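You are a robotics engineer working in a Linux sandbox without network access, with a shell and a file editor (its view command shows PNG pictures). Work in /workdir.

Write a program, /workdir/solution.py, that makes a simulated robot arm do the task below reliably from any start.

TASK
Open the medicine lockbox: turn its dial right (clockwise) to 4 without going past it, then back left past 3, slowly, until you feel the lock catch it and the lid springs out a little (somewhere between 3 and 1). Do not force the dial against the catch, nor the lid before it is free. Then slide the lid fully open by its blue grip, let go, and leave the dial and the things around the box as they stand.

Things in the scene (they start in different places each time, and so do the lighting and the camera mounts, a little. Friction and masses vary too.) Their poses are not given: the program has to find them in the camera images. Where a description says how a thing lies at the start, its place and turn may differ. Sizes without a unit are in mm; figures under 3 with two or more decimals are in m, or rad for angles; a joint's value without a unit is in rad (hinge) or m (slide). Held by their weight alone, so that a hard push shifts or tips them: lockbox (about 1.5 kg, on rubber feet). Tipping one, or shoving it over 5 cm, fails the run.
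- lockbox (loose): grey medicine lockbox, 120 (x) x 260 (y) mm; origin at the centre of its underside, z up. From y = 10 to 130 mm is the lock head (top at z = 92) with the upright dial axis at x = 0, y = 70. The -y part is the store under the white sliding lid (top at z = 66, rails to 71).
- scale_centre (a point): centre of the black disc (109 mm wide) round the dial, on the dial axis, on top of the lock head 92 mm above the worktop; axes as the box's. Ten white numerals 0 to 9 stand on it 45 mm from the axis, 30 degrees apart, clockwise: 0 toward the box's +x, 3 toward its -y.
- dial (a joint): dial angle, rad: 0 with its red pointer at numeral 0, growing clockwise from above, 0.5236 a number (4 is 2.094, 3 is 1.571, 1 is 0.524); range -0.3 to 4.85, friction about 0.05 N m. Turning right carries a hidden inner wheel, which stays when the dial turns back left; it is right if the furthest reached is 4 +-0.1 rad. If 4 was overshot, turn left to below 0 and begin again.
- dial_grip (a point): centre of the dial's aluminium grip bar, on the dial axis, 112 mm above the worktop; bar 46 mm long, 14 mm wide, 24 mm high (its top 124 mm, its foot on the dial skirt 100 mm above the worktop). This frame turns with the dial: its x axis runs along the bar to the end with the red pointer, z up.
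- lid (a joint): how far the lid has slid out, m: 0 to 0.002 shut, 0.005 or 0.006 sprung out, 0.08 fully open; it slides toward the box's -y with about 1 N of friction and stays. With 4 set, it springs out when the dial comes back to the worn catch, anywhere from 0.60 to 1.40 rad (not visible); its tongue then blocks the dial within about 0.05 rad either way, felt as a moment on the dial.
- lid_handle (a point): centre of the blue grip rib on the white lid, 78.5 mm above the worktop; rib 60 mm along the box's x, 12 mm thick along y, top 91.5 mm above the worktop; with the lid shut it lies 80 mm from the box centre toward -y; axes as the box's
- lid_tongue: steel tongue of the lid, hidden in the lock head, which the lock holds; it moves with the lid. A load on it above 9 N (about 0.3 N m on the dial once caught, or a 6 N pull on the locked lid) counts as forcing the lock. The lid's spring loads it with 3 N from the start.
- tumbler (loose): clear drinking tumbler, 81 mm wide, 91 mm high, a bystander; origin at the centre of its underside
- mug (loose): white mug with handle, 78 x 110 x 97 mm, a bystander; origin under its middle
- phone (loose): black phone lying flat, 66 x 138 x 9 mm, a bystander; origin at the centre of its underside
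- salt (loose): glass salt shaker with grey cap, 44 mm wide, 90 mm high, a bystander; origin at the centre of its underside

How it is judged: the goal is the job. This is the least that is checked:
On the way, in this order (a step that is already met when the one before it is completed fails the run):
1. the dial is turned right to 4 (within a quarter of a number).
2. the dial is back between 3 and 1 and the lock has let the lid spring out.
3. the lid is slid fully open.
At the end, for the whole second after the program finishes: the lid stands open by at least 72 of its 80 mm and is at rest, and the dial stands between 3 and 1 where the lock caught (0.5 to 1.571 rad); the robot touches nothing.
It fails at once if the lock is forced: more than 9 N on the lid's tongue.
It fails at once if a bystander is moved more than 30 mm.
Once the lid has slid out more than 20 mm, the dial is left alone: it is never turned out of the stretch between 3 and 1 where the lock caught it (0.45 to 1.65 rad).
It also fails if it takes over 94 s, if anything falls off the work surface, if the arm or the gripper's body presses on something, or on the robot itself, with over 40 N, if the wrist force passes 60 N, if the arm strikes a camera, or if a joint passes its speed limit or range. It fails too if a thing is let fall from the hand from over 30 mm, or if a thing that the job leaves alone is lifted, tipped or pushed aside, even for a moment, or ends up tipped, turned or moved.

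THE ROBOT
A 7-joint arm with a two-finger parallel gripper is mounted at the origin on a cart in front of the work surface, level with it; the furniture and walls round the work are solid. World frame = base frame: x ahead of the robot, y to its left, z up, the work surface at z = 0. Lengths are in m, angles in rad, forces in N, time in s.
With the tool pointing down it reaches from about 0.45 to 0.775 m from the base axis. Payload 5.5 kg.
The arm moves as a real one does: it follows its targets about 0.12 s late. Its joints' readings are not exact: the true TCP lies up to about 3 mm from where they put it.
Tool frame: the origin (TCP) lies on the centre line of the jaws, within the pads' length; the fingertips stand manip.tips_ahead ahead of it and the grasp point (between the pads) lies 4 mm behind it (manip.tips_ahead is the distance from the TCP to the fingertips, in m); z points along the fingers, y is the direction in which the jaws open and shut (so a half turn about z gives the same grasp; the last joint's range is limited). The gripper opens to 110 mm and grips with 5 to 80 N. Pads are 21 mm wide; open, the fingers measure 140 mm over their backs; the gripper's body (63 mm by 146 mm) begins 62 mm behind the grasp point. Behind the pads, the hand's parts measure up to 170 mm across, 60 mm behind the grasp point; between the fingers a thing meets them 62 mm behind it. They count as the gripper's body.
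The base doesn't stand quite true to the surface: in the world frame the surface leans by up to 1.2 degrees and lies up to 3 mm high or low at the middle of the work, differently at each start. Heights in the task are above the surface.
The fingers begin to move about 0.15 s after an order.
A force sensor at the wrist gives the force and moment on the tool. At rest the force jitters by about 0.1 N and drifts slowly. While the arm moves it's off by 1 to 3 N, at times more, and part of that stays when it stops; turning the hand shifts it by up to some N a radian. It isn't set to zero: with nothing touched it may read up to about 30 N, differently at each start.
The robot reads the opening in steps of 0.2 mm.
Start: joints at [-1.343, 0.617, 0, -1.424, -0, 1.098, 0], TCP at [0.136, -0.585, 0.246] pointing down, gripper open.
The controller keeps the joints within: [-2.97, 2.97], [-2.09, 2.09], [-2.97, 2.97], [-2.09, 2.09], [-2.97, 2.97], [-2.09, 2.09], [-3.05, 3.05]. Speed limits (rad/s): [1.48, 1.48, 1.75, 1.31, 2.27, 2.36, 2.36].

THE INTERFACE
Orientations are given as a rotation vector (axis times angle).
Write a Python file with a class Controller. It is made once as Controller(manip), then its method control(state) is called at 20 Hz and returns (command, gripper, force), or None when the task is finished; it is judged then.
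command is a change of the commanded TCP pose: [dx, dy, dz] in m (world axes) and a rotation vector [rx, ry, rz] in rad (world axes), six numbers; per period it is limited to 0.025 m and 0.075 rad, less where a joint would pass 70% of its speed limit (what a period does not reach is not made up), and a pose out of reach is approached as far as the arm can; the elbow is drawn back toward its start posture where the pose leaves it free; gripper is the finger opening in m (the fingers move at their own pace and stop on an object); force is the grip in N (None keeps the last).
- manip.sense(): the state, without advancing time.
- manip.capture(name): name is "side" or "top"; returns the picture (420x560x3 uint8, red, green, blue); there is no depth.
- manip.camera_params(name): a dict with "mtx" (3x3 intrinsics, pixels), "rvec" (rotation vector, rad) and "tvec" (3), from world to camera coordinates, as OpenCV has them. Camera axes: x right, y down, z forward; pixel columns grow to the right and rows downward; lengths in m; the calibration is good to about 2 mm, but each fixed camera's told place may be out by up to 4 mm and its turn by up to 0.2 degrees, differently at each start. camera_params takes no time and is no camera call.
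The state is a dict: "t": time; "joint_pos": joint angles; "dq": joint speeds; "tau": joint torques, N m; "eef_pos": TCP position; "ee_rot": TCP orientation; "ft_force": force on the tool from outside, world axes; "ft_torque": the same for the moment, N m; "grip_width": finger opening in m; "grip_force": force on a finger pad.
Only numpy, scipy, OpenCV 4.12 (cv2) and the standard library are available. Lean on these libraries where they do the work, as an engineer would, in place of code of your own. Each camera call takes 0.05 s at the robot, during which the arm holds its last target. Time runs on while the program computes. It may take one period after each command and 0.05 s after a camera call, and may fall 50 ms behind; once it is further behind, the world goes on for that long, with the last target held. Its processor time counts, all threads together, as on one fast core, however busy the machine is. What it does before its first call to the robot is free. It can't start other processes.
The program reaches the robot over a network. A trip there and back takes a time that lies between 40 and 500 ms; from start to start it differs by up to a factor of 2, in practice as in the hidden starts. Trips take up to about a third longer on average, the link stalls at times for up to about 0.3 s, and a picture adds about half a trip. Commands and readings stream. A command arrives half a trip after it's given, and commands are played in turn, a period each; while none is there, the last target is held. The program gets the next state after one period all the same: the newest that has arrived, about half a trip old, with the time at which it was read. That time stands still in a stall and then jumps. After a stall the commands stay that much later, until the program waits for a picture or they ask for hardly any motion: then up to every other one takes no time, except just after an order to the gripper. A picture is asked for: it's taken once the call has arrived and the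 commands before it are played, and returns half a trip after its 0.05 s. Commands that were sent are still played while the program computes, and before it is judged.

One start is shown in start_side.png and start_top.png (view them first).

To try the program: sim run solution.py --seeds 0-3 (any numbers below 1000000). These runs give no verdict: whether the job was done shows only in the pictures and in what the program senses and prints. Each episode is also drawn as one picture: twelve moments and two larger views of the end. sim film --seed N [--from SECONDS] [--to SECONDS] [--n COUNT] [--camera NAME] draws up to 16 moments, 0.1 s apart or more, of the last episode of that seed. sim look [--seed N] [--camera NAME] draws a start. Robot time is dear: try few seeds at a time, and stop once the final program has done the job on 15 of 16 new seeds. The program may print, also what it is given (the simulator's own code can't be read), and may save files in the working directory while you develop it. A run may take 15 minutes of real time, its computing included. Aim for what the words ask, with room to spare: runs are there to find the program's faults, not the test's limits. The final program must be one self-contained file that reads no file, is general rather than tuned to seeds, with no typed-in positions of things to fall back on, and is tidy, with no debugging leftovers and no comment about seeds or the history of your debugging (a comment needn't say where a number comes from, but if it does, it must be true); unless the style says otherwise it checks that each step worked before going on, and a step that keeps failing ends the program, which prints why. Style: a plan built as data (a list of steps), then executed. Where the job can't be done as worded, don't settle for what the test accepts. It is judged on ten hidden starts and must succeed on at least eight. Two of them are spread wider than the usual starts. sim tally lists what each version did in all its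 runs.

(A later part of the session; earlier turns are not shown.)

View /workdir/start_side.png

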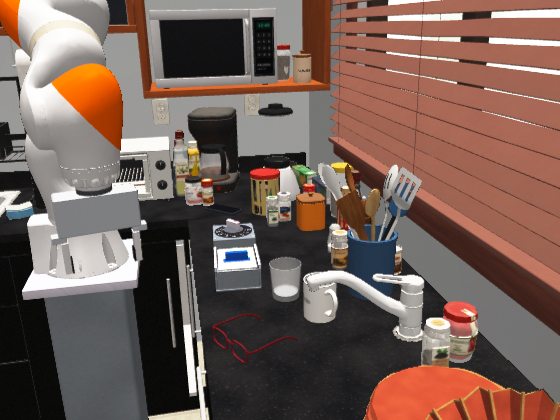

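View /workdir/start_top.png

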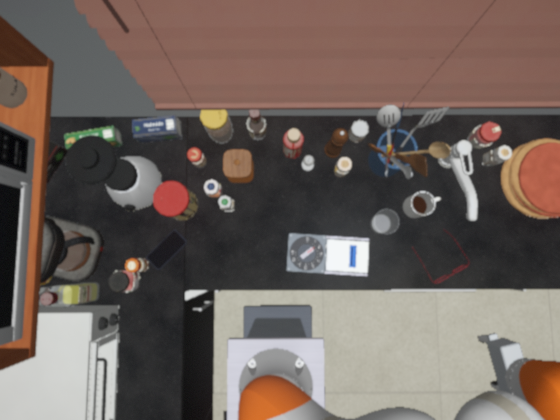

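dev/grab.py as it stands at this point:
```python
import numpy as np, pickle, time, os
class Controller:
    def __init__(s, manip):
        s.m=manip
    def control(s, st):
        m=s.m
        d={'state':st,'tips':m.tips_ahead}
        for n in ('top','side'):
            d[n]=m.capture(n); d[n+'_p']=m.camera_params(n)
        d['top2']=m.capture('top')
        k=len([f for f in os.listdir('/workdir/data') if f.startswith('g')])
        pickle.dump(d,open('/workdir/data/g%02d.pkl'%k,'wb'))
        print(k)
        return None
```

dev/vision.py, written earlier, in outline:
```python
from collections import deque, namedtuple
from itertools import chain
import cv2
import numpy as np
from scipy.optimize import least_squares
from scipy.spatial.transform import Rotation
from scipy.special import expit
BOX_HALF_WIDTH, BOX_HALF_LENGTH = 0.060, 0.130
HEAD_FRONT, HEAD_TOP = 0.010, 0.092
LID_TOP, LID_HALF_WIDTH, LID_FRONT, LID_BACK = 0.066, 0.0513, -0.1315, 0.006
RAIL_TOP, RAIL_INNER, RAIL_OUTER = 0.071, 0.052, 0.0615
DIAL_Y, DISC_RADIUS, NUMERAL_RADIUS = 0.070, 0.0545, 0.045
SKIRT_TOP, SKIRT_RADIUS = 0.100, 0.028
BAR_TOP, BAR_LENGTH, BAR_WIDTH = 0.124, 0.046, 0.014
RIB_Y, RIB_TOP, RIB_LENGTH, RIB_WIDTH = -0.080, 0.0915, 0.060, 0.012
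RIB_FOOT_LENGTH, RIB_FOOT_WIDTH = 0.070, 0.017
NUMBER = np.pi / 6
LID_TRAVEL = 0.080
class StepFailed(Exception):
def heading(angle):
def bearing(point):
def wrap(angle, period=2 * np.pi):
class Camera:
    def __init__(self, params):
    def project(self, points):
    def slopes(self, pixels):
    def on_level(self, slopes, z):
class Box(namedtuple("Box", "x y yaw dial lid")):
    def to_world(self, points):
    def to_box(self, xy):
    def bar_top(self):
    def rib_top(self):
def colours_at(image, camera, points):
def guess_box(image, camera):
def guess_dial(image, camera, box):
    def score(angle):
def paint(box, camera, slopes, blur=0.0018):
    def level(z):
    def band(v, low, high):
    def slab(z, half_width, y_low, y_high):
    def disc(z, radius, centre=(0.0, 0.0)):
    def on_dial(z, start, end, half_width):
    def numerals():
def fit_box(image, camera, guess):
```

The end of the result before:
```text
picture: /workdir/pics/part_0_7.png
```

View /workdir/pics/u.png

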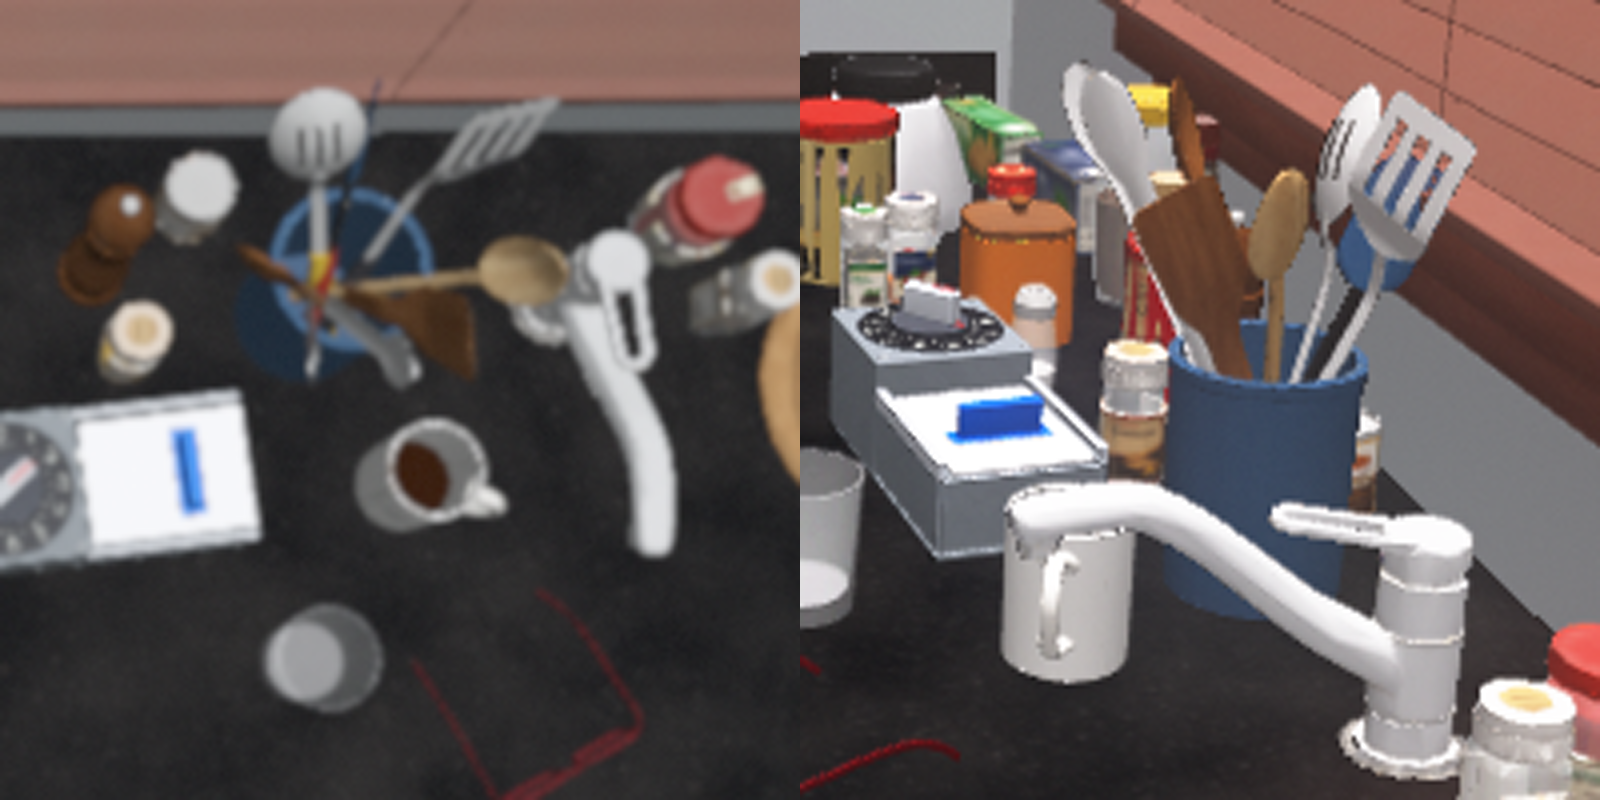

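```bash
cd /workdir; sed -i "s/k=len.*/k=int(time.time()*1e6)%10**10/; s/g%02d/h%d/; s/        d\['top2'\].*//; s/print(k)/pass/" dev/grab.py; sim run dev/grab.py --seeds 100-129 | tail -1; cat > dev/tri.py <<'E'
import sys,pickle,glob;sys.path.insert(0,'dev')
from vision import *
np.set_printoptions(suppress=True,precision=3,linewidth=150)
d=pickle.load(open('data/g07.pkl','rb'));T,S=Camera(d['top_p']),Camera(d['side_p'])
def tri(a,b):
    a=np.array(a)/4+[300,80];b=(np.array(b)-[800,0])/4+[260,140]
    X=cv2.triangulatePoints(*[c.mtx@np.c_[c.rot,c.tvec] for c in(T,S)],a,b).ravel();X=X[:3]/X[3];return X,T.project([X])-a,S.project([X])-b
print('thin',tri((312,380),(1075,68)));print('spoon',tri((410,385),(1075,68)));print('spatula',tri((472,375),(1135,212)));print('rim',tri((352,350),(1170,360)));print('spice',tri((140,330),(1137,350)));print('faucet',tri((655,555),(1015,500)))
for f in sorted(glob.glob('data/[gh]*.pkl')):
    d=pickle.load(open(f,'rb'));c=Camera(d['top_p']);g=guess_box(d['top'],c);b,e=fit_box(d['top'],c,g._replace(dial=guess_dial(d['top'],c,g)))
    o=b._replace(lid=.08).rib_top;print(f[5:12],np.array(b),round(e,2),'dial',b.bar_top[:2],'r %.3f'%np.hypot(*b.bar_top[:2]),'open rib',o[:2],'r %.3f'%np.hypot(*o[:2]))
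E
OPENBLAS_NUM_THREADS=1 python3 dev/tri.py
```

View /workdir/pics/part_0_7.png

```text
30 run
thin (array([ 0.629, -0.307,  0.324]), array([[ 0.468, -2.099]]), array([[-1.252,  0.271]]))
spoon (array([ 0.616, -0.366,  0.337]), array([[-0.091,  0.414]]), array([[ 0.256, -0.058]]))
spatula (array([ 0.637, -0.432,  0.265]), array([[-0.107,  0.469]]), array([[ 0.319, -0.077]]))
rim (array([ 0.682, -0.381,  0.154]), array([[-0.032,  0.141]]), array([[ 0.099, -0.024]]))
spice (array([ 0.712, -0.227,  0.107]), array([[ 0.015, -0.066]]), array([[-0.043,  0.01 ]]))
faucet (array([ 0.524, -0.601,  0.16 ]), array([[ 0.134, -0.746]]), array([[-0.621,  0.096]]))
g00.pkl [0.487 0.008 0.323 1.153 0.001] 0.1 dial [0.465 0.074] r 0.470 open rib [ 0.538 -0.144] r 0.557
g01.pkl [0.519 0.031 0.305 0.753 0.   ] 0.1 dial [0.498 0.098] r 0.508 open rib [ 0.567 -0.122] r 0.580
g02.pkl [ 0.517 -0.045  0.456  1.031  0.001] 0.1 dial [0.486 0.018] r 0.486 open rib [ 0.587 -0.188] r 0.617
g03.pkl [ 0.528 -0.212 -0.235  0.811 -0.001] 0.09 dial [ 0.544 -0.144] r 0.563 open rib [ 0.49  -0.368] r 0.613
g04.pkl [ 0.514 -0.119  0.04   0.959  0.   ] 0.1 dial [ 0.511 -0.05 ] r 0.513 open rib [ 0.52  -0.279] r 0.590
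g05.pkl [ 0.528 -0.064  0.113  1.031  0.001] 0.09 dial [0.52  0.006] r 0.520 open rib [ 0.546 -0.223] r 0.590
g06.pkl [ 0.597 -0.155 -0.256  0.728  0.001] 0.09 dial [ 0.615 -0.087] r 0.621 open rib [ 0.557 -0.309] r 0.637
g07.pkl [ 0.597 -0.187  0.104  0.932 -0.   ] 0.09 dial [ 0.59  -0.117] r 0.602 open rib [ 0.614 -0.346] r 0.705
g08.pkl [0.442 0.023 0.176 0.937 0.001] 0.08 dial [0.43  0.091] r 0.439 open rib [ 0.47  -0.135] r 0.489
g09.pkl [ 0.502 -0.168 -0.295  1.224  0.002] 0.08 dial [ 0.523 -0.101] r 0.532 open rib [ 0.456 -0.321] r 0.557
g10.pkl [ 0.519 -0.032  0.253  0.927  0.   ] 0.09 dial [0.501 0.035] r 0.503 open rib [ 0.559 -0.187] r 0.589
g11.pkl [ 0.49  -0.027 -0.182  0.814  0.001] 0.11 dial [0.503 0.041] r 0.504 open rib [ 0.461 -0.185] r 0.497
h874295 [ 0.469 -0.141  0.191  0.78   0.001] 0.08 dial [ 0.456 -0.072] r 0.461 open rib [ 0.499 -0.298] r 0.581
h874374 [ 0.472 -0.002  0.634  1.011  0.   ] 0.09 dial [0.431 0.055] r 0.434 open rib [ 0.567 -0.131] r 0.582
h874465 [ 0.543 -0.035 -0.363  1.067  0.001] 0.09 dial [0.568 0.03 ] r 0.569 open rib [ 0.486 -0.185] r 0.520
h874701 [ 0.515 -0.038  0.405  1.101  0.   ] 0.08 dial [0.488 0.026] r 0.488 open rib [ 0.578 -0.185] r 0.607
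h875917 [ 0.498  0.011  0.626  0.946 -0.   ] 0.09 dial [0.457 0.068] r 0.462 open rib [ 0.591 -0.119] r 0.603
h876170 [ 0.461 -0.212 -0.547  1.104  0.001] 0.08 dial [ 0.497 -0.153] r 0.520 open rib [ 0.378 -0.349] r 0.514
h876326 [ 0.446 -0.183  0.287  1.234 -0.001] 0.1 dial [ 0.426 -0.116] r 0.442 open rib [ 0.491 -0.336] r 0.595
h876647 [ 0.554 -0.157 -0.178  0.97   0.001] 0.09 dial [ 0.566 -0.088] r 0.573 open rib [ 0.526 -0.315] r 0.613
h877273 [ 0.533 -0.099  0.094  0.819  0.001] 0.09 dial [ 0.526 -0.029] r 0.527 open rib [ 0.548 -0.258] r 0.605
h877524 [ 0.464 -0.089 -0.242  1.021  0.003] 0.08 dial [ 0.481 -0.021] r 0.481 open rib [ 0.426 -0.244] r 0.491
h877800 [ 0.447 -0.019  0.238  1.026  0.001] 0.09 dial [0.431 0.049] r 0.433 open rib [ 0.485 -0.175] r 0.515
h878069 [ 0.536 -0.048 -0.427  0.806  0.001] 0.1 dial [0.565 0.016] r 0.565 open rib [ 0.469 -0.194] r 0.508
h878782 [ 0.554 -0.069  0.403  1.095  0.001] 0.09 dial [ 0.527 -0.005] r 0.527 open rib [ 0.617 -0.217] r 0.654
h878840 [ 0.558 -0.092 -0.523  0.92   0.001] 0.08 dial [ 0.593 -0.032] r 0.594 open rib [ 0.478 -0.231] r 0.531
h879293 [ 0.461 -0.137 -0.322  1.155  0.002] 0.08 dial [ 0.483 -0.071] r 0.488 open rib [ 0.41  -0.289] r 0.502
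h879587 [ 0.468 -0.082  0.095  0.95   0.001] 0.13 dial [ 0.461 -0.012] r 0.461 open rib [ 0.483 -0.241] r 0.540
h879960 [ 0.506 -0.242 -0.089  0.96  -0.001] 0.11 dial [ 0.512 -0.172] r 0.540 open rib [ 0.492 -0.401] r 0.634
h880047 [ 0.511 -0.22  -0.374  1.008  0.   ] 0.11 dial [ 0.537 -0.155] r 0.558 open rib [ 0.453 -0.369] r 0.584
h880576 [ 0.534 -0.025 -0.068  0.985  0.001] 0.09 dial [0.539 0.045] r 0.540 open rib [ 0.523 -0.184] r 0.555
h880634 [0.429 0.076 0.328 0.965 0.002] 0.1 dial [0.406 0.143] r 0.431 open rib [ 0.48  -0.075] r 0.486
h881234 [ 0.509 -0.074  0.266  1.014  0.   ] 0.09 dial [ 0.491 -0.006] r 0.491 open rib [ 0.551 -0.228] r 0.597
h881260 [ 0.501 -0.086  0.131  1.003  0.001] 0.08 dial [ 0.492 -0.016] r 0.492 open rib [ 0.522 -0.244] r 0.576
h882097 [ 0.481 -0.188  0.371  0.698 -0.   ] 0.1 dial [ 0.456 -0.123] r 0.472 open rib [ 0.539 -0.337] r 0.636
h882211 [0.445 0.067 0.367 1.229 0.001] 0.11 dial [0.42  0.132] r 0.440 open rib [ 0.503 -0.083] r 0.509
h882748 [ 0.542 -0.053 -0.086  1.125  0.001] 0.1 dial [0.548 0.017] r 0.549 open rib [ 0.528 -0.212] r 0.569
h882856 [ 0.425 -0.11  -0.201  0.765  0.001] 0.08 dial [ 0.439 -0.041] r 0.441 open rib [ 0.394 -0.266] r 0.475
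h883603 [ 0.554 -0.1    0.216  1.096  0.001] 0.09 dial [ 0.539 -0.031] r 0.540 open rib [ 0.588 -0.256] r 0.641
h883832 [ 0.543 -0.018  0.567  1.093  0.001] 0.08 dial [0.506 0.041] r 0.507 open rib [ 0.629 -0.152] r 0.648
h884306 [ 0.512 -0.187 -0.148  1.05  -0.   ] 0.11 dial [ 0.523 -0.117] r 0.536 open rib [ 0.489 -0.345] r 0.598
h884338 [ 0.487 -0.199  0.054  1.121  0.   ] 0.1 dial [ 0.483 -0.129] r 0.500 open rib [ 0.495 -0.359] r 0.612
```

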